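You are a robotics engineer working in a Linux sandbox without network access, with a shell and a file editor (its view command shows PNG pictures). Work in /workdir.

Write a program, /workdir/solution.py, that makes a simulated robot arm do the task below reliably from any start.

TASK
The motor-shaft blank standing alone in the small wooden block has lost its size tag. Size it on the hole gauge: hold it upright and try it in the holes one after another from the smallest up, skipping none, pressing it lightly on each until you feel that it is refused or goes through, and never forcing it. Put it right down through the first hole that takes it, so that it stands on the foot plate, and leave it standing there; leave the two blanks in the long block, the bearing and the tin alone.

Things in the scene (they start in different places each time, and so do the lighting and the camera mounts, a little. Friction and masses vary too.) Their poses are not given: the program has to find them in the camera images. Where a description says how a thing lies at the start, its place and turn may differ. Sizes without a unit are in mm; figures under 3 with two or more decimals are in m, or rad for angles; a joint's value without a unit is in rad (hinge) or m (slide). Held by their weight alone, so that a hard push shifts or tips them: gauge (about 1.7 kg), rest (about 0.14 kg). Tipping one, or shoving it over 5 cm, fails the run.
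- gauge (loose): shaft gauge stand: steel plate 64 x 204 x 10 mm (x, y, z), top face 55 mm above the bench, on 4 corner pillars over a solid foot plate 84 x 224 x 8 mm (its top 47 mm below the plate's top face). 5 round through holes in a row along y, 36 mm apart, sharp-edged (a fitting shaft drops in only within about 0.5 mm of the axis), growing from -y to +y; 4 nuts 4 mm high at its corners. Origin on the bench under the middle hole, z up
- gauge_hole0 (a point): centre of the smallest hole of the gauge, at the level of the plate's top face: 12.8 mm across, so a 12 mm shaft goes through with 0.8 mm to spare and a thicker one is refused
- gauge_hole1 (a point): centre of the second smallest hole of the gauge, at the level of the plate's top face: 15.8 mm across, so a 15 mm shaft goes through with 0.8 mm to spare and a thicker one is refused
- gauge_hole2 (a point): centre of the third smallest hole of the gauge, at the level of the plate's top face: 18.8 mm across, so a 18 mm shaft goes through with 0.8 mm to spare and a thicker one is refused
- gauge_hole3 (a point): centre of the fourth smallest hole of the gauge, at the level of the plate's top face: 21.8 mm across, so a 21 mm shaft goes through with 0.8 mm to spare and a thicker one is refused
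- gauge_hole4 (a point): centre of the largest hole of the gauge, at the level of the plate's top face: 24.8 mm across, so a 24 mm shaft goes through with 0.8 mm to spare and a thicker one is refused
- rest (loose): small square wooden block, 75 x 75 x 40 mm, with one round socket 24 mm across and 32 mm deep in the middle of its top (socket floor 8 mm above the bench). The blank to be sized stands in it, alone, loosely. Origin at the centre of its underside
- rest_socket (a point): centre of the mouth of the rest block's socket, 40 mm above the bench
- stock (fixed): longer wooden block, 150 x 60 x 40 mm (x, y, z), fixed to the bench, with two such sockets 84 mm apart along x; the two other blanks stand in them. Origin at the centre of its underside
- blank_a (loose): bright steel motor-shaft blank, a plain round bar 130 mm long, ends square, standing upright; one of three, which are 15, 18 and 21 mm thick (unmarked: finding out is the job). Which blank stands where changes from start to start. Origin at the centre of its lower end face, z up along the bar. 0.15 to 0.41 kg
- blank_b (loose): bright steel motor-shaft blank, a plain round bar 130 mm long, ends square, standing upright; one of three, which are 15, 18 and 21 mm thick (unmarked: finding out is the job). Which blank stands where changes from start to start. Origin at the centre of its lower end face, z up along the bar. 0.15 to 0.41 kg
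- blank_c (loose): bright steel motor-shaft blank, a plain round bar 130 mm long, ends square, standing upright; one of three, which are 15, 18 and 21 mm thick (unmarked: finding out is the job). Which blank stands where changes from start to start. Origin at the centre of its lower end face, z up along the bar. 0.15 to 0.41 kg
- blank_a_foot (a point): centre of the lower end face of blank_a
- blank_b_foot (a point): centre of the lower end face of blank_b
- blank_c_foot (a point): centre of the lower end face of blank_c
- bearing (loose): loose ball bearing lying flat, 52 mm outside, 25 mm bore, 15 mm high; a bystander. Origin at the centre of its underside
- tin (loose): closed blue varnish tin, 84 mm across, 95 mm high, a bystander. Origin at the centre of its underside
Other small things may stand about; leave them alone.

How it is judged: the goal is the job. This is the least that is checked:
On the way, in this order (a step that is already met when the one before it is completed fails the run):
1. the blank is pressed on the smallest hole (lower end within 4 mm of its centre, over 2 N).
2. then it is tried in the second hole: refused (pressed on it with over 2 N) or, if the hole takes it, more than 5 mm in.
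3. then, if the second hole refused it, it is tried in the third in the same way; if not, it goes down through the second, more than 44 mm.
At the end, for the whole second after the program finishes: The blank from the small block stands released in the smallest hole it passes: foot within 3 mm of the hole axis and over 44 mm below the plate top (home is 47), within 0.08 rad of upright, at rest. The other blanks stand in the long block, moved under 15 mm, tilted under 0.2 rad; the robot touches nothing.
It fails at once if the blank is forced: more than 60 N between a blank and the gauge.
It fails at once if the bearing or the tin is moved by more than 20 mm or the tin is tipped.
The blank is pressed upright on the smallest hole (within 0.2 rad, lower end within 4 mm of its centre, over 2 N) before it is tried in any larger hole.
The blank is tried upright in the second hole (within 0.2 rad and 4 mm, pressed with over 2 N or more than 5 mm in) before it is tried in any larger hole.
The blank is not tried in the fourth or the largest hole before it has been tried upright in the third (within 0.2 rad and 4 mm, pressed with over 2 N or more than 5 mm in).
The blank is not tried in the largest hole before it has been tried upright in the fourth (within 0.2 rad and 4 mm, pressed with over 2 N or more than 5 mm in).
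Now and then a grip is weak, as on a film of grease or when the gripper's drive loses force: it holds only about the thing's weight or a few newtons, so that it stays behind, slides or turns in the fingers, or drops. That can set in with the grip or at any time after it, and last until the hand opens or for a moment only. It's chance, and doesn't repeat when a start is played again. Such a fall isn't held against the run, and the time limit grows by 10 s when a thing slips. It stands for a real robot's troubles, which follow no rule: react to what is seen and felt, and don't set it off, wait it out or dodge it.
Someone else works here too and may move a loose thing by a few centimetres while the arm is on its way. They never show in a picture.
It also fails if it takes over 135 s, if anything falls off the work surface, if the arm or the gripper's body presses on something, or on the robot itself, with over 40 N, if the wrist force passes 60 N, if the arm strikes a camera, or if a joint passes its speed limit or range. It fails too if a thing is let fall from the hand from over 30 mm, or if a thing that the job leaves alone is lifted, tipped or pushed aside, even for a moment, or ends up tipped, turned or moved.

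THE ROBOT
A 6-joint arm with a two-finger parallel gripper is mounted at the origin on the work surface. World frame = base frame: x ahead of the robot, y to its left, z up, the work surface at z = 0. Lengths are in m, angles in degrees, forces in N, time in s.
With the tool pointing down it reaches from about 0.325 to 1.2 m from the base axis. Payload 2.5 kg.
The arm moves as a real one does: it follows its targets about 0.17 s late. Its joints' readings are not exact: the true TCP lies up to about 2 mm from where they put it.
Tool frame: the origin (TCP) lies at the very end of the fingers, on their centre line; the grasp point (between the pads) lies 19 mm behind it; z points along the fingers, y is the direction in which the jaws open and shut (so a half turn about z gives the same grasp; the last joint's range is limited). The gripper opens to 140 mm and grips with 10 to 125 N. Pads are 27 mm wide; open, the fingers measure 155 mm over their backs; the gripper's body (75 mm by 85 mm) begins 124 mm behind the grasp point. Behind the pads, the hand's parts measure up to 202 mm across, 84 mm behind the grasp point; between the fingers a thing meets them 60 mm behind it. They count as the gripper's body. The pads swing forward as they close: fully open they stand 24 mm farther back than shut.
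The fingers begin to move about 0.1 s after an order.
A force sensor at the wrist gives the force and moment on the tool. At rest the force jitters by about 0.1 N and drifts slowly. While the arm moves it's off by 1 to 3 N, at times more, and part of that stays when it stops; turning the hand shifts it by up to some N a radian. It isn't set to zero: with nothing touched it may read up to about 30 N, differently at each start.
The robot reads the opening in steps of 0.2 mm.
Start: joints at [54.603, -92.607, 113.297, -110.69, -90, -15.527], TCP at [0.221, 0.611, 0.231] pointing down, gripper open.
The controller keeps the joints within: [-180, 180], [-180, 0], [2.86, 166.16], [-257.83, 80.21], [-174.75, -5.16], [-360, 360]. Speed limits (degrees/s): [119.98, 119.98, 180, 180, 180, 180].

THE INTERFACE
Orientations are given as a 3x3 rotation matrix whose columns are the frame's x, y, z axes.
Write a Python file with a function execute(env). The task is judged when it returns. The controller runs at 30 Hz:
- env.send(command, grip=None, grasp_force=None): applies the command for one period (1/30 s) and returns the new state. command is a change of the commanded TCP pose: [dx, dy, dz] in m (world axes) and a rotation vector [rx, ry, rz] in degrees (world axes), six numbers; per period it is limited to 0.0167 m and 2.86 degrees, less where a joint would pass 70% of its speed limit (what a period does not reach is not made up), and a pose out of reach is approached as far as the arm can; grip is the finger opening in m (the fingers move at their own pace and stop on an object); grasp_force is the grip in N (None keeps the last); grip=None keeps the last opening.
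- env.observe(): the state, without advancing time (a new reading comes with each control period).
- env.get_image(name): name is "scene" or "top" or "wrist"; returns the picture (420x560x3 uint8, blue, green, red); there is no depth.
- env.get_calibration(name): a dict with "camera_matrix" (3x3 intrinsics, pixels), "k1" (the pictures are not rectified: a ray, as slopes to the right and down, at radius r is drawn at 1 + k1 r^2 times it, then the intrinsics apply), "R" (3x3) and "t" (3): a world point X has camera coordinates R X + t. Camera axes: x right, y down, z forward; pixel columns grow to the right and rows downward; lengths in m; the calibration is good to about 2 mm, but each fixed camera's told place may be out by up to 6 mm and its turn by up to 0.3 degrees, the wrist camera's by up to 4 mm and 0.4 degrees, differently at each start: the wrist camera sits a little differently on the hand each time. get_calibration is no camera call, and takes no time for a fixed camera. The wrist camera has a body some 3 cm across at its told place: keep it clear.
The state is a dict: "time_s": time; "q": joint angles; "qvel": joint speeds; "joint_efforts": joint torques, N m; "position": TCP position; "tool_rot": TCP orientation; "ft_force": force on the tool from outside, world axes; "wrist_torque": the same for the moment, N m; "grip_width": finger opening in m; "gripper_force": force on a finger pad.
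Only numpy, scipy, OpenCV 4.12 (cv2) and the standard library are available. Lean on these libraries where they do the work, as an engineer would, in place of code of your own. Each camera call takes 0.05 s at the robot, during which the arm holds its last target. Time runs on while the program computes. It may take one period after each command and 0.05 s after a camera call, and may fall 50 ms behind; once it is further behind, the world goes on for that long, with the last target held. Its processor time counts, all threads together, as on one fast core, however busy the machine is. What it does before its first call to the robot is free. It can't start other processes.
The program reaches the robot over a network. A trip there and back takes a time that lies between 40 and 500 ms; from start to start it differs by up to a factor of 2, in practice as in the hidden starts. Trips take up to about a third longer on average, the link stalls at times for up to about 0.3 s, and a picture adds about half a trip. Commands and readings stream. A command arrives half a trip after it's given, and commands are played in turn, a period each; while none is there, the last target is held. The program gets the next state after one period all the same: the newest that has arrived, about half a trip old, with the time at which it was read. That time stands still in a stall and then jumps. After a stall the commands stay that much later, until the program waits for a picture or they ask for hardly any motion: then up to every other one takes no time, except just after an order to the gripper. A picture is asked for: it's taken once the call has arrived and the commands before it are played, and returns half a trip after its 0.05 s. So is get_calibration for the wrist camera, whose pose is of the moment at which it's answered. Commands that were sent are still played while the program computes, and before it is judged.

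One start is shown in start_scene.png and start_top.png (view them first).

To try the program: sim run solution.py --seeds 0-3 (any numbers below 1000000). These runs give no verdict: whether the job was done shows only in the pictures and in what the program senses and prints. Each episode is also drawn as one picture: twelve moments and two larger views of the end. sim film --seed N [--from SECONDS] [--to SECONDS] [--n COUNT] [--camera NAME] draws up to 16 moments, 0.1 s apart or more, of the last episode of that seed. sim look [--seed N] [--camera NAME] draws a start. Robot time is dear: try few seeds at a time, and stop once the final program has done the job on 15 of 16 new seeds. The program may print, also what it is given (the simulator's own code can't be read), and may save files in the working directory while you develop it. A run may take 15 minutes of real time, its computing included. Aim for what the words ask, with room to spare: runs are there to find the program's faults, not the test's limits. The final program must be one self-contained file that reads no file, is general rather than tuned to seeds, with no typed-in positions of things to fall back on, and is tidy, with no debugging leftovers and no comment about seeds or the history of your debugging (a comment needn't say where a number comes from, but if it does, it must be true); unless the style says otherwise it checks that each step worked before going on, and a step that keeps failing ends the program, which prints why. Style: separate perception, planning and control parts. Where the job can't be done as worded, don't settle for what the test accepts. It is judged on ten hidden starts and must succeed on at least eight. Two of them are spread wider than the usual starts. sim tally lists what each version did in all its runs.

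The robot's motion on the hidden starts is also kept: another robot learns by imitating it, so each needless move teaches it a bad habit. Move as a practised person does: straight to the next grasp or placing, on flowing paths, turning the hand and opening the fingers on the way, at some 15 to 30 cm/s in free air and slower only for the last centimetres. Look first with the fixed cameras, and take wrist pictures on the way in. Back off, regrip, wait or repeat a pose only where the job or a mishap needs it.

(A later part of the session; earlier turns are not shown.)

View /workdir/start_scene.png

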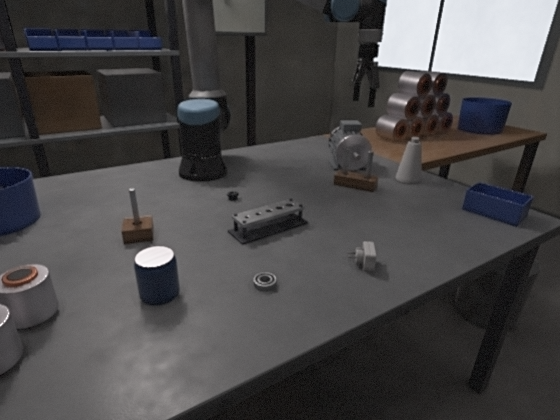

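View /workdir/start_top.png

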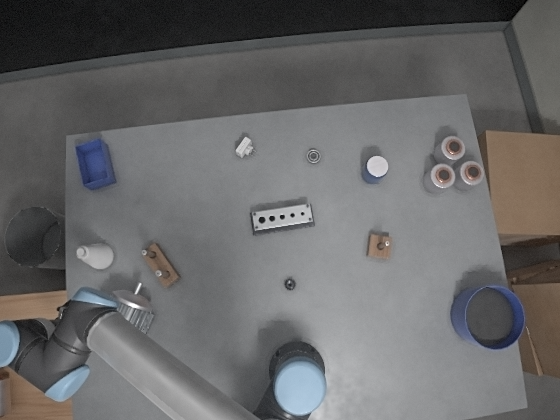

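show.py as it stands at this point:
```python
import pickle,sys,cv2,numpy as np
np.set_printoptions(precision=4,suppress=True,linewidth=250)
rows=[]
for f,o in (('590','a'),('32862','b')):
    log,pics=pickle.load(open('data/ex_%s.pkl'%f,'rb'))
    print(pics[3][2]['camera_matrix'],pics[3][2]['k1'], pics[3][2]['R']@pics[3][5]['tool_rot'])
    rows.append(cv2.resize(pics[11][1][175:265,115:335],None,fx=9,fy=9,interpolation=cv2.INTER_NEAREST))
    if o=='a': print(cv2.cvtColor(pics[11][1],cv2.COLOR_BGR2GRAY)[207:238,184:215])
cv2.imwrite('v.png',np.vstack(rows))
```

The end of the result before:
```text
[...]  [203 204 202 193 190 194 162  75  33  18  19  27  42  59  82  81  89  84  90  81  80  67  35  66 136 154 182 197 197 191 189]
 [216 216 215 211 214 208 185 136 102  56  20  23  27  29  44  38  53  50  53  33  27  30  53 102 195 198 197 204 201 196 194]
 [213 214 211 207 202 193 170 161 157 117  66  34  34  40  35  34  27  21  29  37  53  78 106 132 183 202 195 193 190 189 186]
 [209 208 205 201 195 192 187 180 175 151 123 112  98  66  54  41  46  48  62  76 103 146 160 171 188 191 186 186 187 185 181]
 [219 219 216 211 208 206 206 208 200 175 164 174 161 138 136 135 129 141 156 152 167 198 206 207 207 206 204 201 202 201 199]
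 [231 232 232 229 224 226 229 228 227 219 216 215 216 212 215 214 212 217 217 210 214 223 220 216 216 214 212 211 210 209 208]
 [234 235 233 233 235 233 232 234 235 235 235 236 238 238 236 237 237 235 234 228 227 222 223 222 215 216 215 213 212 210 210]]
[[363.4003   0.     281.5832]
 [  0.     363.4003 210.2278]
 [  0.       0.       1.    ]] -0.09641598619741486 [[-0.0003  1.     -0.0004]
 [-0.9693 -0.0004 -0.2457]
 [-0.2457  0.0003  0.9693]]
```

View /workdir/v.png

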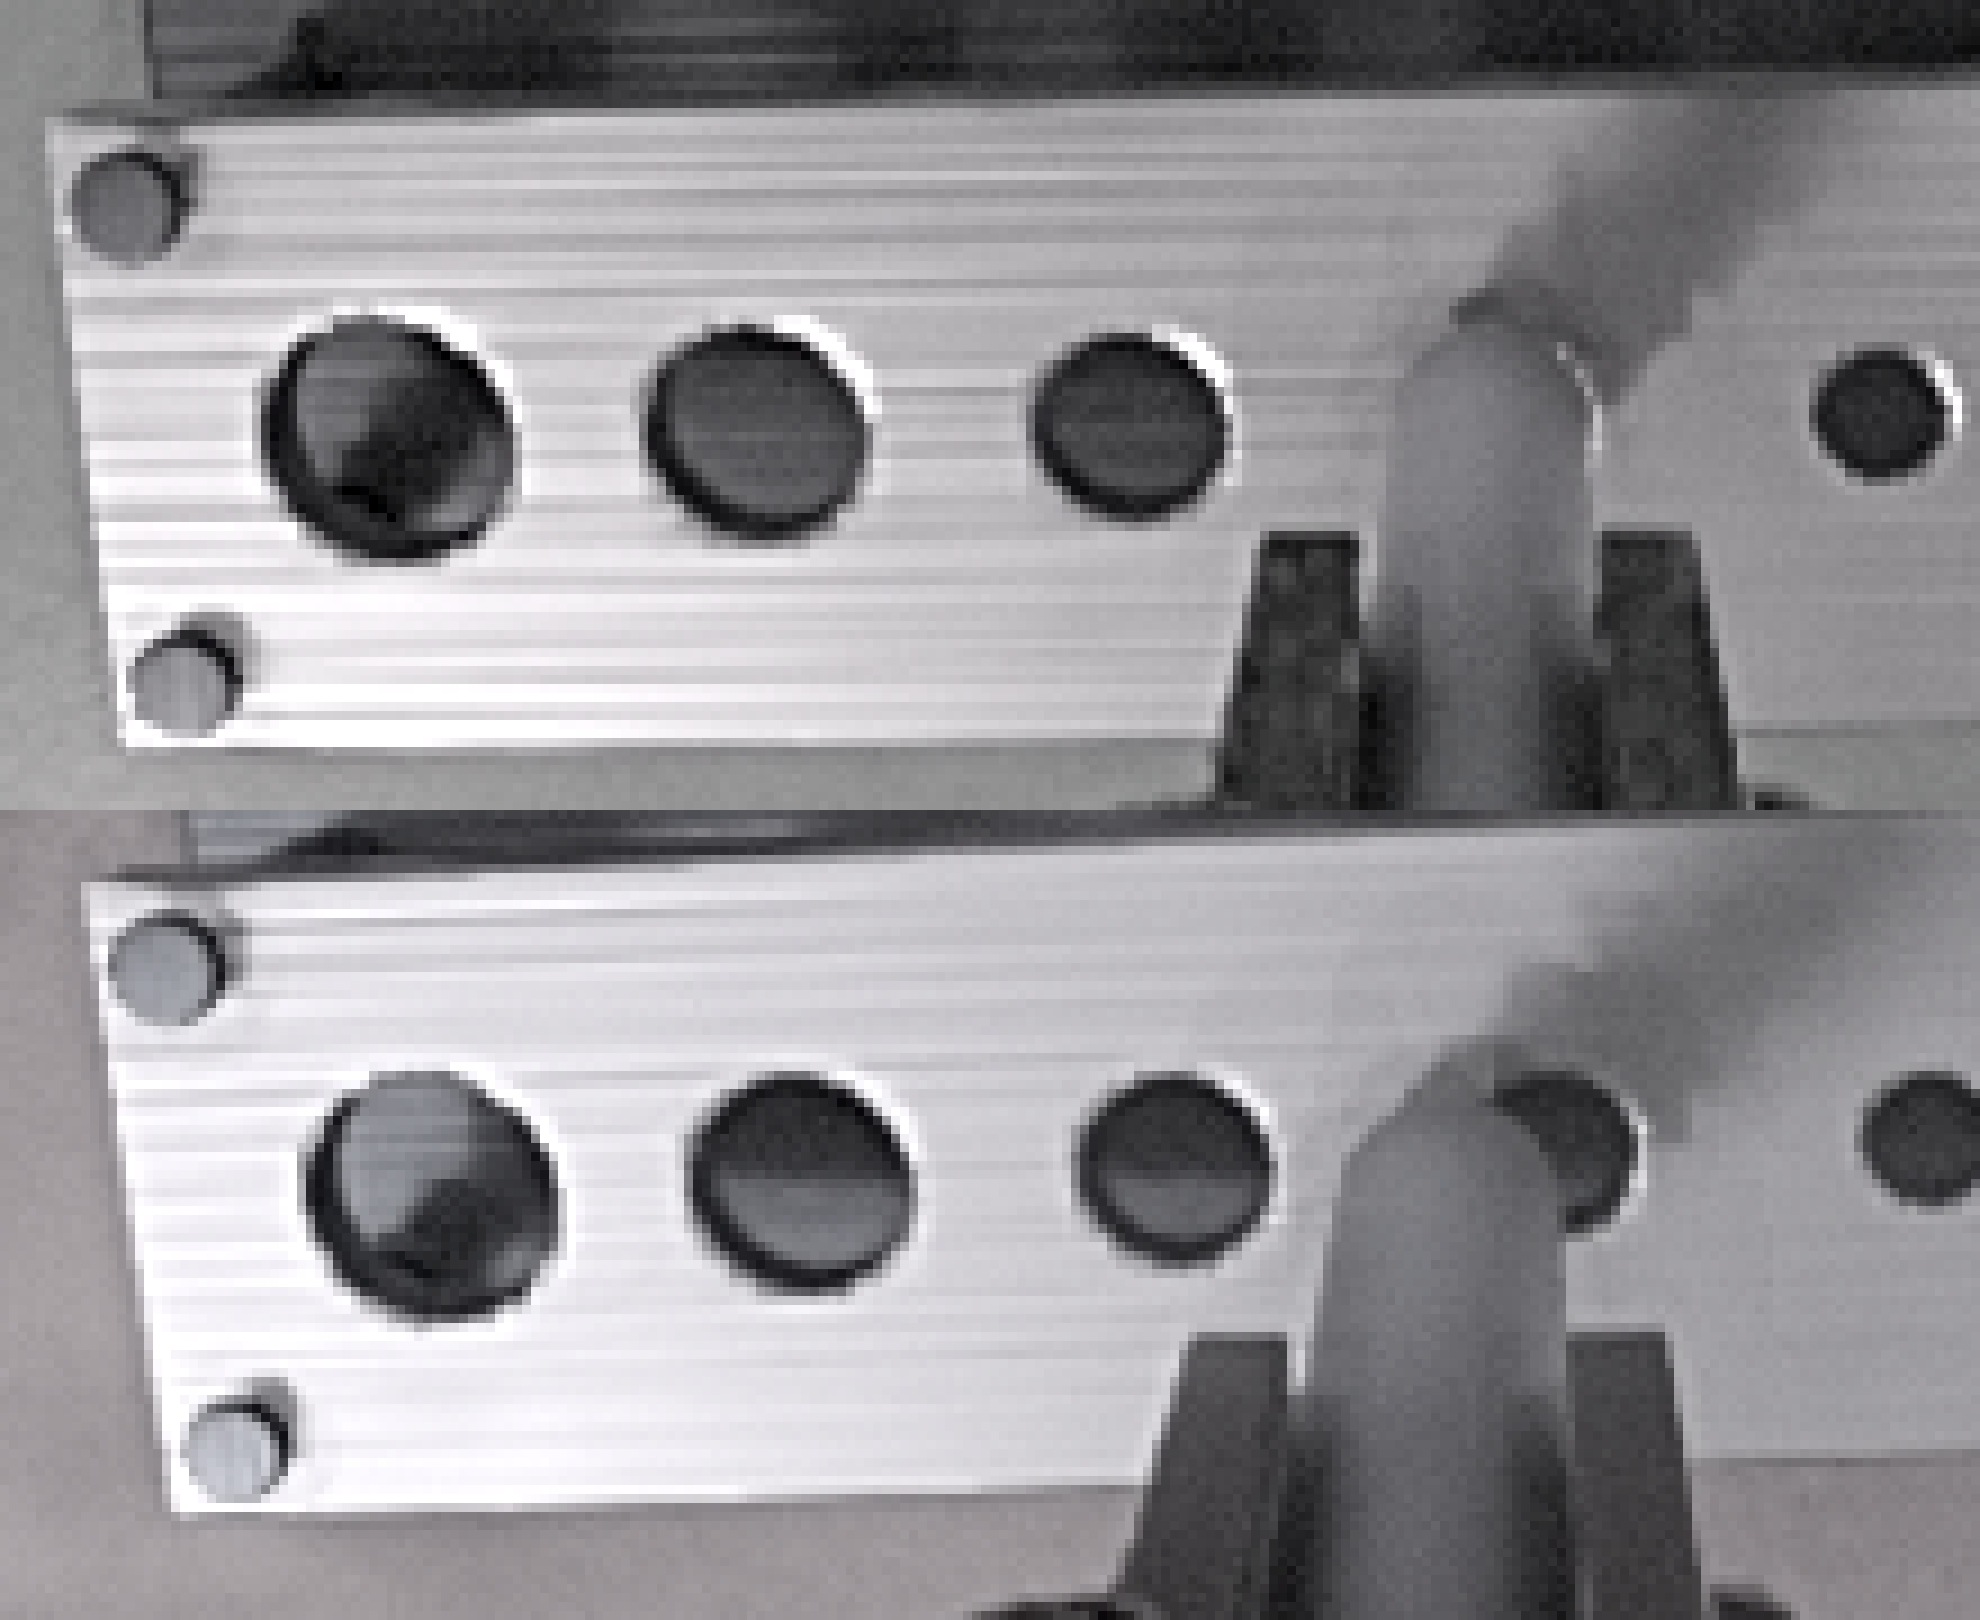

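```bash
cd /workdir; mkdir -p parts; cat > parts/a_head.py <<'E'
"""Size a motor-shaft blank on the hole gauge and leave it standing in the first hole that takes it.

The top camera finds the small block and the gauge. The wrist camera finds the blank, and later
measures the blank's foot against the holes within one picture, so that calibration errors cancel.
The wrist force tells whether a hole refuses the blank. Units: m, rad, N, s.

Parts: perception (pictures to poses), planning (poses to paths), control (paths to commands),
and the job, which ties them together.
"""
from dataclasses import dataclass, replace

import cv2
import numpy as np
from scipy.ndimage import gaussian_filter1d
from scipy.optimize import least_squares
from scipy.spatial.transform import Rotation

# The things
PLATE_Z = 0.055
PLATE_HALF = np.array([0.032, 0.102])
GAUGE_DEPTH = 0.047
HOLE_Y = 0.036 * np.arange(-2, 3)
HOLE_R = np.array([0.0128, 0.0158, 0.0188, 0.0218, 0.0248]) / 2
REST_SIDE, REST_Z, SOCKET_FLOOR_Z = 0.075, 0.040, 0.008
BLANK_LENGTH = 0.130
BLANK_RADII = np.array([0.015, 0.018, 0.021]) / 2
DOT_R = 0.0025                                       # the dark centre mark on a blank's end
BENCH = np.array([[0.22, -0.62], [1.00, 0.62]])      # corners of the area that is searched

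# The robot
RATE = 30.0
PAD_HALF_WIDTH = 0.0115
PAD_THICKNESS = 0.0075

UP = np.array([0.0, 0.0, 1.0])


class Failure(Exception):
    """The job cannot go on."""


def unit(v):
    return v / np.linalg.norm(v, axis=-1, keepdims=True)


def turn(rotvec):
    return Rotation.from_rotvec(rotvec).as_matrix()


def at_height(point, z):
    return np.array([point[0], point[1], z])


def grid(*axes):
    """All combinations of the given coordinates, one per row."""
    return np.stack(np.meshgrid(*axes, indexing="ij"), -1).reshape(-1, len(axes))


def span(half, step):
    return np.arange(-half, half + step / 2, step)


E
cat > parts/b_perc.py <<'E'
# ------------------------------------------------------------------------------------------------
# Perception
# ------------------------------------------------------------------------------------------------

@dataclass
class Camera:
    """A camera in some frame (world or tool): a point X of that frame lies at R X + t."""
    matrix: np.ndarray
    k1: float
    R: np.ndarray
    t: np.ndarray

    @classmethod
    def from_calibration(cls, told):
        return cls(np.array(told["camera_matrix"]), told["k1"], np.array(told["R"]), np.array(told["t"]))

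    @property
    def centre(self):
        return -self.R.T @ self.t

    def in_tool_frame(self, position, rot):
        return replace(self, R=self.R @ rot, t=self.t + self.R @ position)

    def in_world_frame(self, position, rot):
        return replace(self, R=self.R @ rot.T, t=self.t - self.R @ rot.T @ position)

    def project(self, points):
        seen = points @ self.R.T + self.t
        slope = seen[..., :2] / seen[..., 2:]
        slope = slope * (1 + self.k1 * np.minimum((slope ** 2).sum(-1, keepdims=True), 1.5))
        return slope * np.diag(self.matrix)[:2] + self.matrix[:2, 2]

    def along_sight(self, point, z):
        """The point at height z that is drawn on the same pixel as the given one."""
        centre = self.centre
        return centre + (point - centre) * (z - centre[2]) / (point[2] - centre[2])


class Picture:
    """An image with its camera."""

    def __init__(self, image, camera):
        self.image, self.camera = image, camera
        self.grey = cv2.cvtColor(image.astype(np.float32), cv2.COLOR_BGR2GRAY)

    def sample(self, pixels, source=None):
        pixels = pixels.astype(np.float32)
        return cv2.remap(self.grey if source is None else source, pixels[..., 0], pixels[..., 1],
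                         cv2.INTER_LINEAR, borderMode=cv2.BORDER_REPLICATE)

    def plan_view(self, z, area, step, source=None):
        """The plane at height z seen from straight above: columns along x, rows along y."""
        x, y = np.meshgrid(np.arange(area[0][0], area[1][0], step), np.arange(area[0][1], area[1][1], step))
        return self.sample(self.camera.project(np.stack([x, y, np.full_like(x, z)], -1)), source)

    def trace(self, outline):
        """Pixels and outward normals of an outline: points and tangents, anticlockwise as seen."""
        points, tangents = outline
        pixels = self.camera.project(points)
        along = unit(self.camera.project(points + 1e-4 * tangents) - pixels)
        return pixels, np.stack([-along[..., 1], along[..., 0]], -1)

    def contrast(self, outline):
        """By how much it is brighter just outside the outline than just inside."""
        pixels, normals = self.trace(outline)
        return self.sample(pixels + normals) - self.sample(pixels - normals)

    def edges_near(self, pixels, normals, reach, polarity):
        """Offset and steepness of the best edge along each normal (polarity 0: of either sign)."""
        step = 0.125
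        offsets = span(reach + 2, step)
        profiles = self.sample(pixels[:, None] + offsets[:, None] * normals[:, None])
        slopes = gaussian_filter1d(profiles, 0.6 / step, axis=1, order=1) / step
        sign = np.broadcast_to(polarity, len(pixels))[:, None]
        slopes = np.where(sign == 0, np.abs(slopes), sign * slopes)[:, np.abs(offsets) <= reach]
        best = slopes.argmax(axis=1)
        is_peak = (best > 0) & (best < slopes.shape[1] - 1)
        return best * step - reach, slopes.max(axis=1) * is_peak

    def fit(self, model, start, spread, polarity=0, usable=None, reaches=(3, 2, 1.5)):
        """Fit the outline model(parameters) to the edges; spread is the doubt about start.

        Returns the parameters and the share of the outline that lies on an edge.
        """
        start, spread = np.array(start, float), np.array(spread, float)
        steps = np.zeros(len(start))
        for reach in reaches:
            pixels, normals = self.trace(model(start + steps * spread))
            used = np.all((pixels > 5) & (pixels < np.array(self.grey.shape[::-1]) - 6), axis=1)
            if usable is not None:
                used &= usable(pixels, normals)
            offsets, steepness = self.edges_near(pixels, normals, reach, polarity)
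            weights = np.clip((steepness - 1.5) / 6, 0, 1) * used
            edges = pixels + offsets[:, None] * normals

            def misses(trial):
                return ((self.camera.project(model(start + trial * spread)[0]) - edges) * normals).sum(1)

            steps = least_squares(lambda trial: np.r_[weights * misses(trial), 0.3 * trial], steps,
                                  loss="cauchy", f_scale=reach / 4, xtol=1e-3, ftol=1e-3).x
        on_edge = (np.abs(misses(steps)) < 0.8) & (weights > 0.2)
        return start + steps * spread, on_edge.sum() / max(used.sum(), len(used) / 3)


def circle(centre, radius, count, axis=UP, towards=(1.0, 0.0, 0.0), half_angle=np.pi):
    """Outline of a circle (or of an arc about a direction); centre may be a stack of points."""
    side = unit(np.cross(axis, towards))
    front = np.cross(side, axis)
    angles = (half_angle * ((np.arange(count) + 0.5) * 2 / count - 1))[:, None]
    points = np.asarray(centre)[..., None, :] + radius * (np.cos(angles) * front + np.sin(angles) * side)
    return points, np.broadcast_to(np.cos(angles) * side - np.sin(angles) * front, points.shape)


def line(start, end, count):
    start, end = np.asarray(start, float), np.asarray(end, float)
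    return np.linspace(start, end, count), np.tile(unit(end - start), (count, 1))


def joined(outlines):
    return tuple(np.concatenate(part) for part in zip(*outlines))


def around(point, half):
    return np.array([point[:2] - half, point[:2] + half])


def find_rest(picture, area):
    """Centre of the small block's socket mouth: the wood-coloured patch of the right size."""
    step = 0.0015
    view = cv2.GaussianBlur(picture.plan_view(REST_Z, area, step, picture.image), (0, 0), 1.2)
    wood = cv2.inRange(cv2.cvtColor(view, cv2.COLOR_BGR2HSV), (2, 65, 30), (22, 255, 255))
    wood = cv2.morphologyEx(wood, cv2.MORPH_CLOSE, np.ones((5, 5), np.uint8))
    found, least = None, 0.035
    for contour in cv2.findContours(wood, cv2.RETR_EXTERNAL, cv2.CHAIN_APPROX_SIMPLE)[0]:
        centre, sides, _ = cv2.minAreaRect(contour)
        misfit = np.abs(np.array(sides) * step - REST_SIDE - 0.003).sum()
        if misfit < least:
            found, least = at_height(area[0] + step * np.array(centre), REST_Z), misfit
    return found


@dataclass
class Gauge:
    centre: np.ndarray      # of the middle hole, on the plate's top face
    yaw: float

    def hole(self, index):
        return self.centre + turn(self.yaw * UP) @ [0, HOLE_Y[index], 0]


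def find_gauge(picture, area, yaws):
    """Rough pose of the gauge, by correlating the plan view with the row of growing holes."""
    step = 0.003
    view = cv2.resize(picture.plan_view(PLATE_Z, area, step / 3), None, fx=1 / 3, fy=1 / 3,
                      interpolation=cv2.INTER_AREA)
    x, y = np.meshgrid(span(0.096, step), span(0.096, step))
    found, best = None, 0.55
    for yaw in yaws:
        across, along = x * np.cos(yaw) + y * np.sin(yaw), y * np.cos(yaw) - x * np.sin(yaw)
        plate = ((np.abs(across) < 0.019) & (np.abs(along) < 0.096)).astype(np.float32)
        pattern = -sum(np.clip((r - np.hypot(across, along - place)) / step + 0.5, 0, 1)
                       for place, r in zip(HOLE_Y, HOLE_R))
        pattern = (pattern - pattern[plate > 0].mean()) * plate
        pattern = (pattern / np.linalg.norm(pattern)).astype(np.float32)
        match, total, squares = (cv2.matchTemplate(a, b, cv2.TM_CCORR)
                                 for a, b in ((view, pattern), (view, plate), (view * view, plate)))
        variance = np.maximum(squares - total ** 2 / plate.sum(), 0) + 25 * plate.sum()
        _, score, _, corner = cv2.minMaxLoc(match / np.sqrt(variance))
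        if score > best:
            centre = area[0] + step * (np.array(corner) + 1 / 3) + 0.096
            found, best = Gauge(at_height(centre, PLATE_Z), yaw), score
    return found


def measure_gauge(picture, guess, hidden):
    """Exact pose of the gauge from the rims of its holes and the edges of its plate, or None."""
    rim_points = 32
    corners = np.array([[1, -1, 0], [1, 1, 0], [-1, 1, 0], [-1, -1, 0]]) * np.append(PLATE_HALF, 0)
    points, tangents = joined([circle([0, y, 0], r, rim_points) for y, r in zip(HOLE_Y, HOLE_R)]
                              + [line(0.93 * a + 0.07 * b, 0.07 * a + 0.93 * b, count)
                                 for a, b, count in zip(corners, np.roll(corners, -1, 0), (40, 24, 40, 24))])
    on_rim = np.arange(len(points)) < rim_points * len(HOLE_R)
    widening = np.cross(tangents, UP) * on_rim[:, None]

    def model(p):
        rot = turn(p[3] * UP)
        return (points + p[4] * widening) @ rot.T + p[:3], tangents @ rot.T

    def usable(pixels, normals):
        just_outside, farther = picture.sample(pixels[None] + np.array([1.5, 4.5])[:, None, None] * normals)
        glare = on_rim & (just_outside > 1.1 * farther + 5)
        return ~glare & ~hidden(pixels)

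    p, support = picture.fit(model, [*guess.centre, guess.yaw, 0], [0.005, 0.005, 0.005, 0.05, 0.0005],
                             polarity=np.where(on_rim, 1, 0), usable=usable, reaches=(6, 3, 1.5, 1.5))
    return Gauge(p[:3], p[3]) if support > 0.6 else None


def hand_mask(camera, foot, radius):
    """A test for the pixels that the fingers and the held blank hide (camera in the tool frame)."""
    tip = camera.project(np.array([PAD_HALF_WIDTH, 0, 0]))
    end = camera.project(foot)
    width = np.linalg.norm(camera.project(foot + [0, radius, 0]) - end)

    def hidden(pixels):
        below = pixels[:, 1] - tip[1]
        fingers = (below > -4) & (np.abs(pixels[:, 0] - tip[0]) < 40 + 1.5 * np.maximum(below - 20, 0))
        blank = np.hypot(pixels[:, 0] - end[0], np.minimum(pixels[:, 1] - end[1], 0)) < width + 4
        return fingers | blank
    return hidden


def align_camera_to_fingers(picture, opening):
    """The wrist camera, shifted so that the fingertips are drawn where they are seen, or None."""
    tip_z = -0.024 * (opening / 0.140) ** 2.3
    inner, outer, x = opening / 2, opening / 2 + PAD_THICKNESS, PAD_HALF_WIDTH
    points, tangents = joined([
        line([x, outer - 0.0015, tip_z], [x, inner + 0.0015, tip_z], 8),
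        line([x, -inner - 0.0015, tip_z], [x, -outer + 0.0015, tip_z], 8),
        line([x - 0.002, inner, tip_z], [0.002 - x, inner, tip_z], 10),
        line([0.002 - x, -inner, tip_z], [x - 0.002, -inner, tip_z], 10),
        line([x, outer, tip_z - 0.016], [x, outer, tip_z - 0.002], 6),
        line([x, -outer, tip_z - 0.002], [x, -outer, tip_z - 0.016], 6)])
    shifts = grid(span(0.007, 0.0005), span(0.007, 0.0005), [0.0])
    scores = np.clip(picture.contrast((points + shifts[:, None], tangents)), -10, 25).mean(axis=1)
    shift, support = picture.fit(lambda p: (points + p, tangents), shifts[scores.argmax()],
                                 [0.003, 0.003, 1e-6], polarity=1, reaches=(2, 1.5))
    return replace(picture.camera, t=picture.camera.t + picture.camera.R @ shift) if support > 0.5 else None


def find_top_face(picture, candidates, radii, axis=UP):
    """Centre and radius of a blank's top face, a disc with a dark dot, or None."""
    dot = np.clip(picture.contrast(circle(candidates, DOT_R, 12, axis)), -30, 30).mean(axis=1)
    likely = np.argsort(dot)[-300:]
    scores = np.array([dot[likely] + np.minimum(np.abs(picture.contrast(
        circle(candidates[likely], radius, 32, axis))), 30).mean(axis=1) for radius in radii])
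    size, place = np.unravel_index(scores.argmax(), scores.shape)
    points, tangents = joined([circle(np.zeros(3), DOT_R, 24, axis), circle(np.zeros(3), radii[size], 40, axis)])
    spread = np.where(np.ptp(candidates, axis=0) > 0, 0.003, 1e-6)
    centre, support = picture.fit(lambda p: (points + p, tangents), candidates[likely[place]],
                                  [0.003, 0.003, spread[2]], polarity=np.arange(len(points)) < 24, reaches=(2, 1.5))
    return (centre, radii[size]) if support > 0.6 and dot[likely[place]] > 8 else None


def find_foot(picture, top, radius, lean):
    """Centre of the held blank's foot (tool frame) from its outline, or None; lean bounds the search."""
    def place(p):
        return top + [p[0], p[1], np.sqrt(BLANK_LENGTH ** 2 - p[0] ** 2 - p[1] ** 2)]

    def model(p):
        foot = place(p)
        axis = unit(top - foot)
        arc, tangents = circle(foot, radius + p[2], 30, axis, picture.camera.centre - foot, 1.45)
        return joined([(arc, tangents), line(arc[0] + 0.035 * axis, arc[0], 10),
                       line(arc[-1], arc[-1] + 0.035 * axis, 10)])

    trials = grid(span(lean, 0.0005), span(0.002, 0.0005), [0.0])
    points, tangents = model(np.zeros(3))
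    shifts = np.array([place(p) for p in trials]) - place(np.zeros(3))
    scores = np.minimum(np.abs(picture.contrast((points + shifts[:, None], tangents))), 20).mean(axis=1)
    p, support = picture.fit(model, trials[scores.argmax()], [0.003, 0.003, 0.0002], reaches=(2, 1.5, 1.5))
    return place(p) if support > 0.5 else None


E
cat parts/a_head.py parts/b_perc.py > perc.py
cat > t1.py <<'E'
from perc import *
import pickle,time
np.set_printoptions(precision=2,suppress=True,linewidth=250)
ofit=Picture.fit; tiles=[]
def fit(self,model,*a,**k):
    p,s=ofit(self,model,*a,**k); print('      sup %.2f'%s,p*1000)
    px,n=self.trace(model(p)); cur.append((px,n)); return p,s
Picture.fit=fit
for f in ('590','32862'):
    log,pics=pickle.load(open('data/ex_%s.pkl'%f,'rb'))
    top=Picture(pics[0][1],Camera.from_calibration(pics[0][2]));t=time.time()
    rest=find_rest(top,BENCH); g=find_gauge(top,BENCH,np.radians(np.arange(-180,180,4)));print(rest*1000,g,time.time()-t)
    cam=Camera.from_calibration(pics[2][2]).in_tool_frame(pics[2][5]['position'],pics[2][5]['tool_rot'])
    for tag,im,c,s0,s1,s2 in pics[3:13]:
        cur=[]; print(tag); t=time.time(); P,R=s1['position'],s1['tool_rot']
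        if tag.startswith('pre'):
            cam=align_camera_to_fingers(Picture(im,Camera.from_calibration(pics[2][2]).in_tool_frame(pics[2][5]['position'],pics[2][5]['tool_rot'])),s1['grip_width'])
            w=Picture(im,cam.in_world_frame(P,R)); r=find_rest(w,around(rest,.12)); 
            tp,rad=find_top_face(w,at_height(r,.138)+grid(span(.012,.0005),span(.012,.0005),[0]),BLANK_RADII);print('  ',r*1000,tp*1000,rad)
        elif tag in('hover','low','press','lift'):
            h=Picture(im,cam); tp,_=find_top_face(h,grid(span(.01,.0005),[0],np.arange(-.075,-.005,.001)),[rad],-UP)
            ft=find_foot(h,tp,rad,.005);print('   top',tp*1000,'foot',ft if ft is None else ft*1000)
            if tag!='lift':
              w=Picture(im,cam.in_world_frame(P,R)); g0=find_gauge(w,around(g.centre,.18),g.yaw+span(.3,.05))
              g1=measure_gauge(w,g0,hand_mask(cam,ft,rad)); print('   ',g0,g1.hole(1)*1000,g1.yaw)
        print('   t',time.time()-t)
        if tag in('pre17','hover','press'):
            S=4;v=cv2.resize(im[170:320,110:360],None,fx=S,fy=S,interpolation=cv2.INTER_CUBIC)
            for px,n in cur:
                for q,m in zip(px,n):
                    q=(q-[110,170]+.5)*S-.5; cv2.circle(v,tuple(np.round(q).astype(int).tolist()),1,(0,0,255),-1)
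            tiles.append(v)
cv2.imwrite('v.png',np.vstack([np.hstack([tiles[k],tiles[k+4]]) for k in (0,1,3)]))
E
python3 t1.py
```

View /workdir/v.png

```text
[ 459.16 -204.62   40.  ] Gauge(centre=array([ 0.58, -0.02,  0.06]), yaw=np.float64(-0.3490658503988659)) 0.4423248767852783
pre22
      sup 0.75 [-1.63  1.02 -0.  ]
      sup 0.78 [ 459.13 -209.57  138.  ]
   [ 460.36 -208.41   40.  ] [ 459.13 -209.57  138.  ] 0.0075
   t 0.020269155502319336
pre17
      sup 0.77 [-1.63  1.03 -0.  ]
      sup 0.67 [ 458.92 -209.3   138.  ]
   [ 459.9  -207.96   40.  ] [ 458.92 -209.3   138.  ] 0.0075
   t 0.01827526092529297
open
   t 5.9604644775390625e-06
grip
   t 1.1920928955078125e-06
lift
      sup 0.81 [  7.53   0.17 -73.31]
      sup 0.94 [-2.89  0.35  0.61]
   top [  7.53   0.17 -73.31] foot [ 4.65  0.53 56.66]
   t 0.026253700256347656
hover
      sup 0.81 [  7.8    0.32 -73.82]
      sup 0.82 [-0.7   0.17  0.33]
   top [  7.8    0.32 -73.82] foot [ 7.11  0.5  56.18]
      sup 0.97 [ 573.43  -15.59   55.84 -330.93   -0.04]
    Gauge(centre=array([ 0.57, -0.01,  0.06]), yaw=np.float64(-0.34906585039886595)) [561.74 -49.64  55.84] -0.33092528957371936
   t 0.06617188453674316
low
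      sup 0.83 [  7.72   0.36 -73.61]
      sup 0.84 [-3.44 -0.06  0.8 ]
   top [  7.72   0.36 -73.61] foot [ 4.28  0.29 56.34]
      sup 0.93 [ 573.21  -15.67   55.46 -330.92    0.03]
    Gauge(centre=array([ 0.57, -0.01,  0.06]), yaw=np.float64(-0.34906585039886595)) [561.51 -49.71  55.46] -0.3309212339537599
   t 0.06696414947509766
press
      sup 0.75 [-1.41  0.87  0.  ]
      sup 0.19 [ 474.47 -210.28  138.  ]
Traceback (most recent call last):
  File "/workdir/t1.py", line 19, in <module>
    tp,rad=find_top_face(w,at_height(r,.138)+grid(span(.012,.0005),span(.012,.0005),[0]),BLANK_RADII);print('  ',r*1000,tp*1000,rad)
    ^^^^^^
TypeError: cannot unpack non-iterable NoneType object
```

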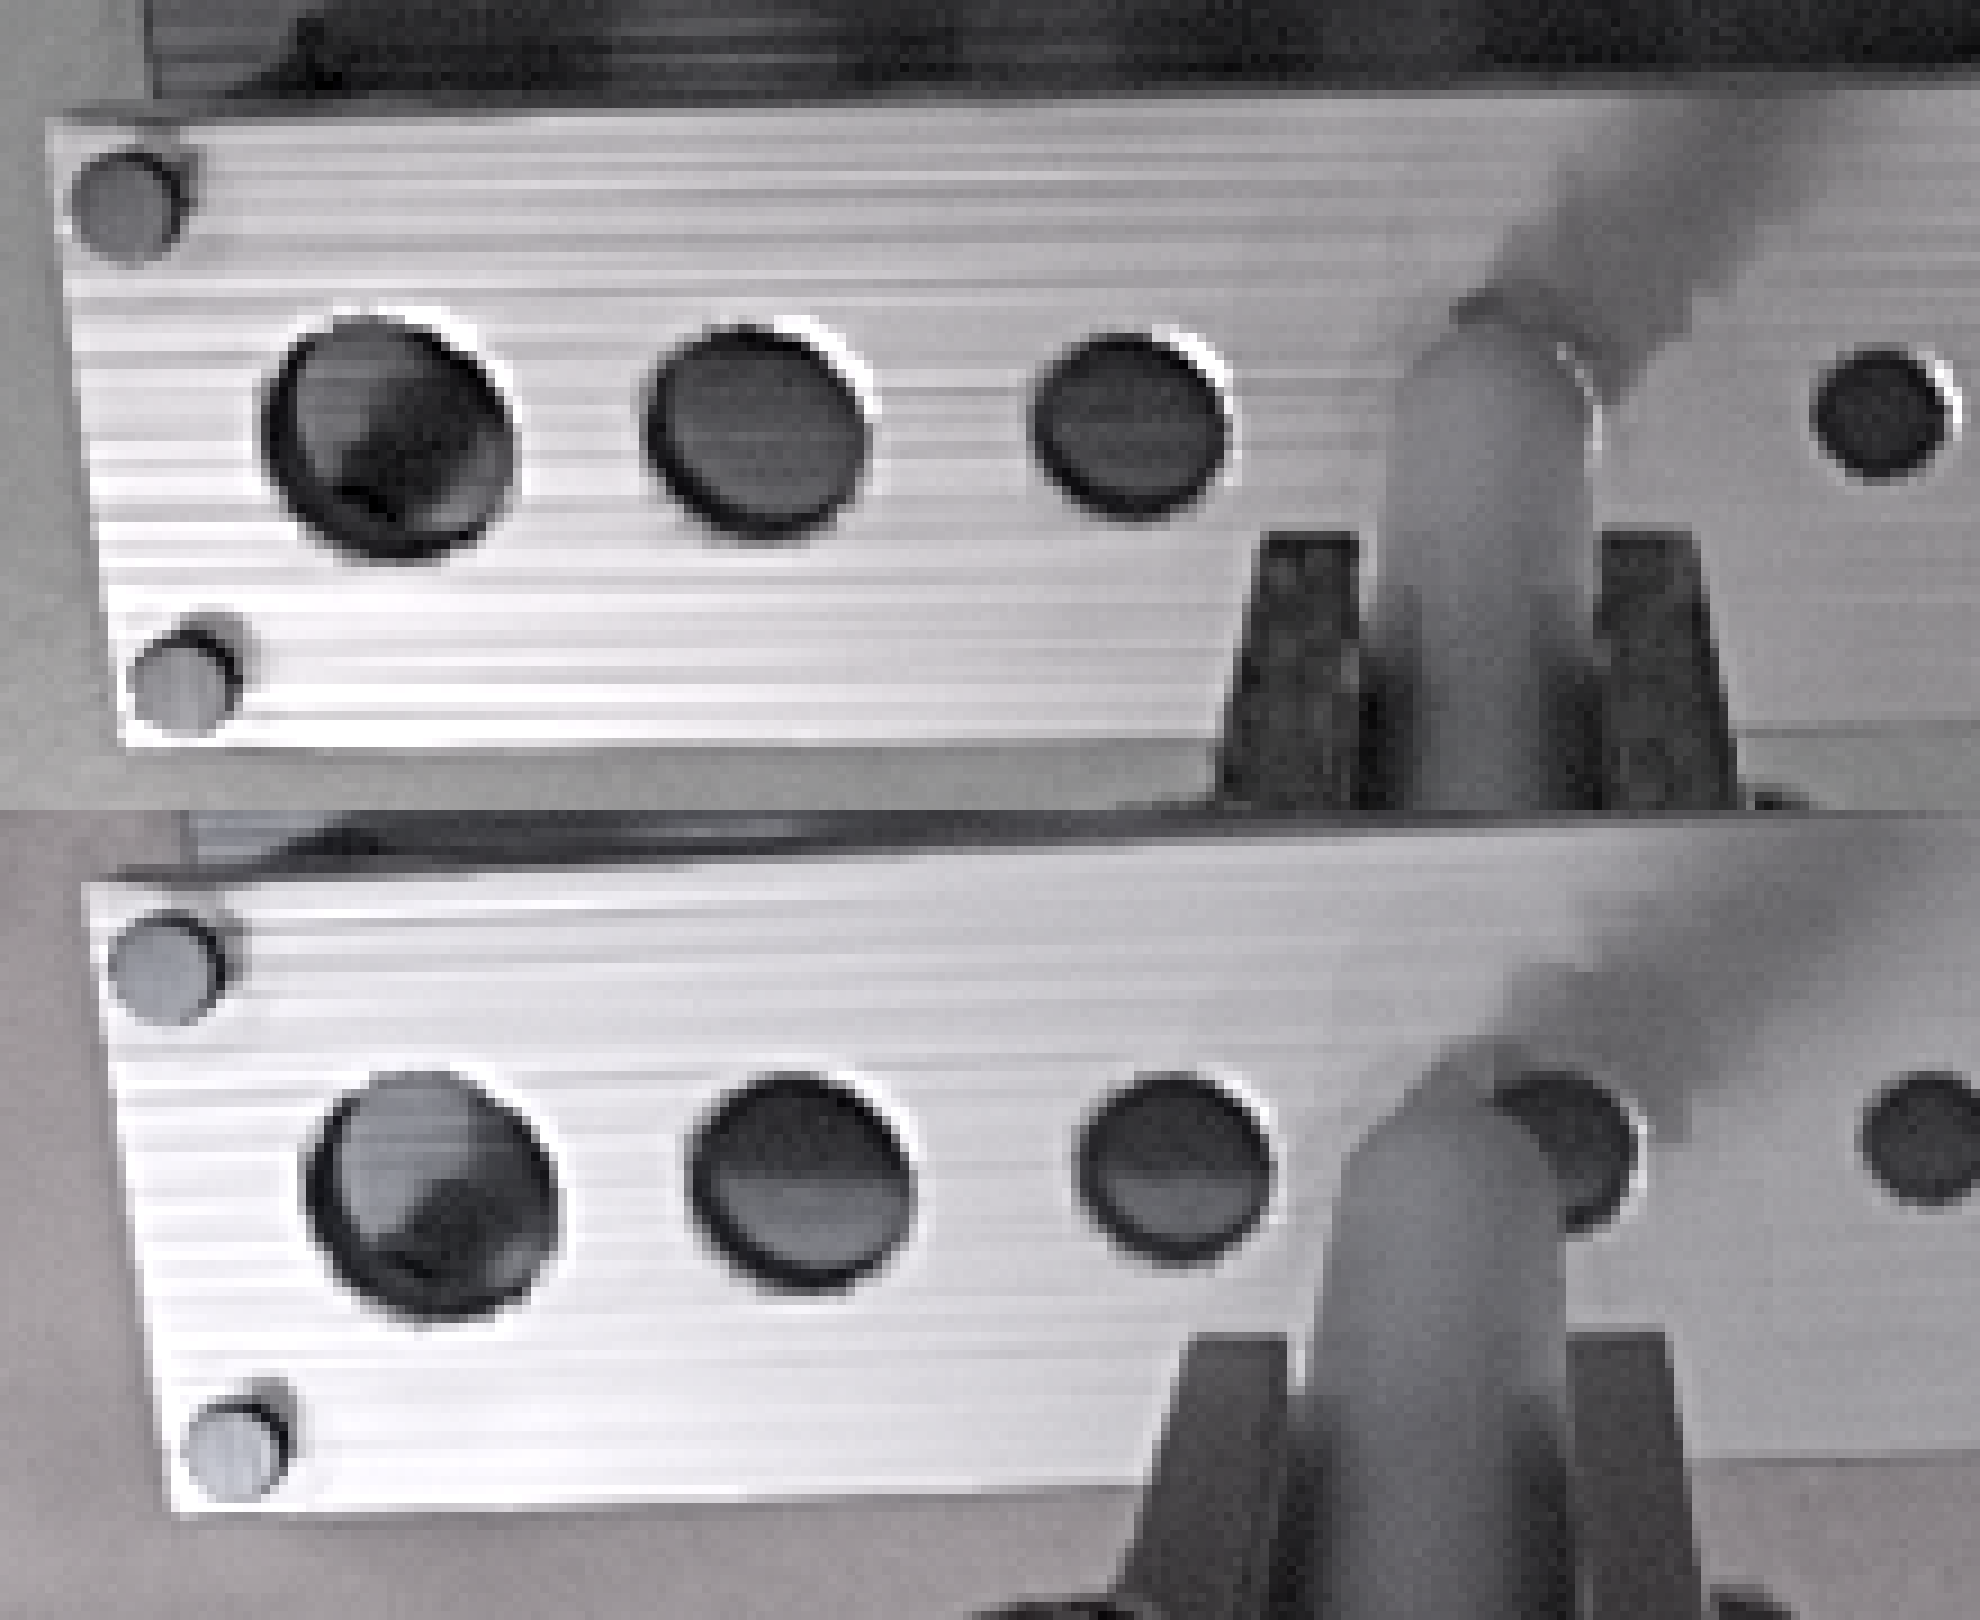

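```bash
cd /workdir; sed -i "s/tag.startswith('pre')/tag in('pre22','pre17')/; s/h=Picture(im,cam); tp/rad=.009 if f=='590' else .0105; h=Picture(im,cam); tp/" t1.py; python3 t1.py | grep -v '^   t '
```

View /workdir/v.png

```text
[ 459.16 -204.62   40.  ] Gauge(centre=array([ 0.58, -0.02,  0.06]), yaw=np.float64(-0.3490658503988659)) 0.4066343307495117
pre22
      sup 0.75 [-1.63  1.02 -0.  ]
      sup 0.78 [ 459.13 -209.57  138.  ]
   [ 460.36 -208.41   40.  ] [ 459.13 -209.57  138.  ] 0.0075
pre17
      sup 0.77 [-1.63  1.03 -0.  ]
      sup 0.67 [ 458.92 -209.3   138.  ]
   [ 459.9  -207.96   40.  ] [ 458.92 -209.3   138.  ] 0.0075
open
grip
lift
      sup 0.86 [ -4.32   0.1  -49.51]
      sup 0.88 [ 2.14  0.24 -0.06]
   top [ -4.32   0.1  -49.51] foot [-2.18  0.34 80.47]
hover
      sup 0.81 [ -5.21   0.1  -47.99]
      sup 0.86 [2.56 0.18 0.06]
   top [ -5.21   0.1  -47.99] foot [-2.65  0.28 81.98]
      sup 0.97 [ 573.43  -15.59   55.84 -330.93   -0.04]
    Gauge(centre=array([ 0.57, -0.01,  0.06]), yaw=np.float64(-0.34906585039886595)) [561.74 -49.64  55.84] -0.33092528957371936
low
      sup 0.84 [ -6.05   0.09 -46.43]
      sup 0.86 [2.53 0.04 0.24]
   top [ -6.05   0.09 -46.43] foot [-3.52  0.13 83.55]
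      sup 0.93 [ 573.21  -15.67   55.46 -330.92    0.03]
    Gauge(centre=array([ 0.57, -0.01,  0.06]), yaw=np.float64(-0.34906585039886595)) [561.51 -49.71  55.46] -0.3309212339537599
press
      sup 0.70 [ -3.86   0.04 -50.39]
      sup 0.74 [ 0.78 -0.05  0.07]
   top [ -3.86   0.04 -50.39] foot [-3.07 -0.01 79.6 ]
      sup 0.94 [ 573.03  -15.7    55.69 -330.04    0.01]
    Gauge(centre=array([ 0.57, -0.01,  0.06]), yaw=np.float64(-0.34906585039886595)) [561.36 -49.75  55.69] -0.33003869220233184
low
      sup 0.81 [ -5.61   0.16 -47.2 ]
      sup 0.92 [ 2.3  -0.01  0.28]
   top [ -5.61   0.16 -47.2 ] foot [-3.31  0.15 82.78]
      sup 0.92 [ 573.51  -15.5    55.36 -331.05   -0.01]
    Gauge(centre=array([ 0.57, -0.01,  0.06]), yaw=np.float64(-0.34906585039886595)) [561.81 -49.55  55.36] -0.33104694628842324
press
      sup 0.73 [ -3.51   0.05 -51.05]
      sup 0.72 [ 0.67 -0.    0.21]
   top [ -3.51   0.05 -51.05] foot [-2.85  0.04 78.94]
      sup 0.90 [ 573.27  -15.52   55.21 -330.19   -0.01]
    Gauge(centre=array([ 0.57, -0.01,  0.06]), yaw=np.float64(-0.34906585039886595)) [561.6  -49.57  55.21] -0.33018943863611494
[ 529.87 -265.51   40.  ] Gauge(centre=array([0.43, 0.15, 0.06]), yaw=np.float64(0.3490658503988659)) 0.35547375679016113
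pre22
      sup 0.94 [-0.87 -2.71 -0.  ]
      sup 0.70 [ 536.19 -280.64  138.  ]
   [ 537.33 -280.98   40.  ] [ 536.19 -280.64  138.  ] 0.009
pre17
      sup 0.88 [-0.85 -2.71 -0.  ]
      sup 0.83 [ 535.39 -279.85  138.  ]
   [ 537.08 -279.7    40.  ] [ 535.39 -279.85  138.  ] 0.0105
open
grip
lift
      sup 0.86 [ -4.23  -0.3  -47.33]
      sup 0.94 [ 3.03  0.72 -0.32]
   top [ -4.23  -0.3  -47.33] foot [-1.2   0.42 82.64]
hover
      sup 0.84 [ -4.7   -0.23 -46.6 ]
      sup 0.92 [2.55 0.28 0.32]
   top [ -4.7   -0.23 -46.6 ] foot [-2.15  0.05 83.37]
      sup 0.99 [435.15 138.14  54.87 318.07  -0.02]
    Gauge(centre=array([0.44, 0.14, 0.06]), yaw=np.float64(0.29906585039886585)) [446.41 103.94  54.87] 0.31807019429768313
low
      sup 0.84 [ -4.76  -0.23 -46.42]
      sup 0.86 [2.58 0.22 0.36]
   top [ -4.76  -0.23 -46.42] foot [-2.18 -0.   83.56]
      sup 0.96 [435.16 137.97  55.03 317.13   0.01]
    Gauge(centre=array([0.44, 0.14, 0.06]), yaw=np.float64(0.29906585039886585)) [446.39 103.77  55.03] 0.31713039838646645
press
      sup 0.86 [ -4.49  -0.23 -46.89]
      sup 0.92 [1.94 0.03 0.33]
   top [ -4.49  -0.23 -46.89] foot [-2.56 -0.2  83.1 ]
      sup 0.95 [434.81 138.02  54.7  317.51  -0.01]
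    Gauge(centre=array([0.44, 0.14, 0.06]), yaw=np.float64(0.34906585039886584)) [446.05 103.82  54.7 ] 0.31750616599693565
low
      sup 0.86 [ -4.71  -0.23 -46.53]
      sup 0.84 [2.47 0.25 0.39]
   top [ -4.71  -0.23 -46.53] foot [-2.24  0.02 83.44]
      sup 0.96 [435.38 138.2   54.89 319.76   0.05]
    Gauge(centre=array([0.44, 0.14, 0.06]), yaw=np.float64(0.29906585039886585)) [446.69 104.03  54.89] 0.319761294066977
press
      sup 0.86 [ -4.64  -0.23 -46.61]
      sup 0.98 [1.95 0.07 0.38]
   top [ -4.64  -0.23 -46.61] foot [-2.7  -0.16 83.37]
      sup 0.94 [435.06 138.18  54.62 320.09   0.  ]
    Gauge(centre=array([0.44, 0.14, 0.06]), yaw=np.float64(0.29906585039886585)) [446.39 104.01  54.62] 0.3200924564511536
```

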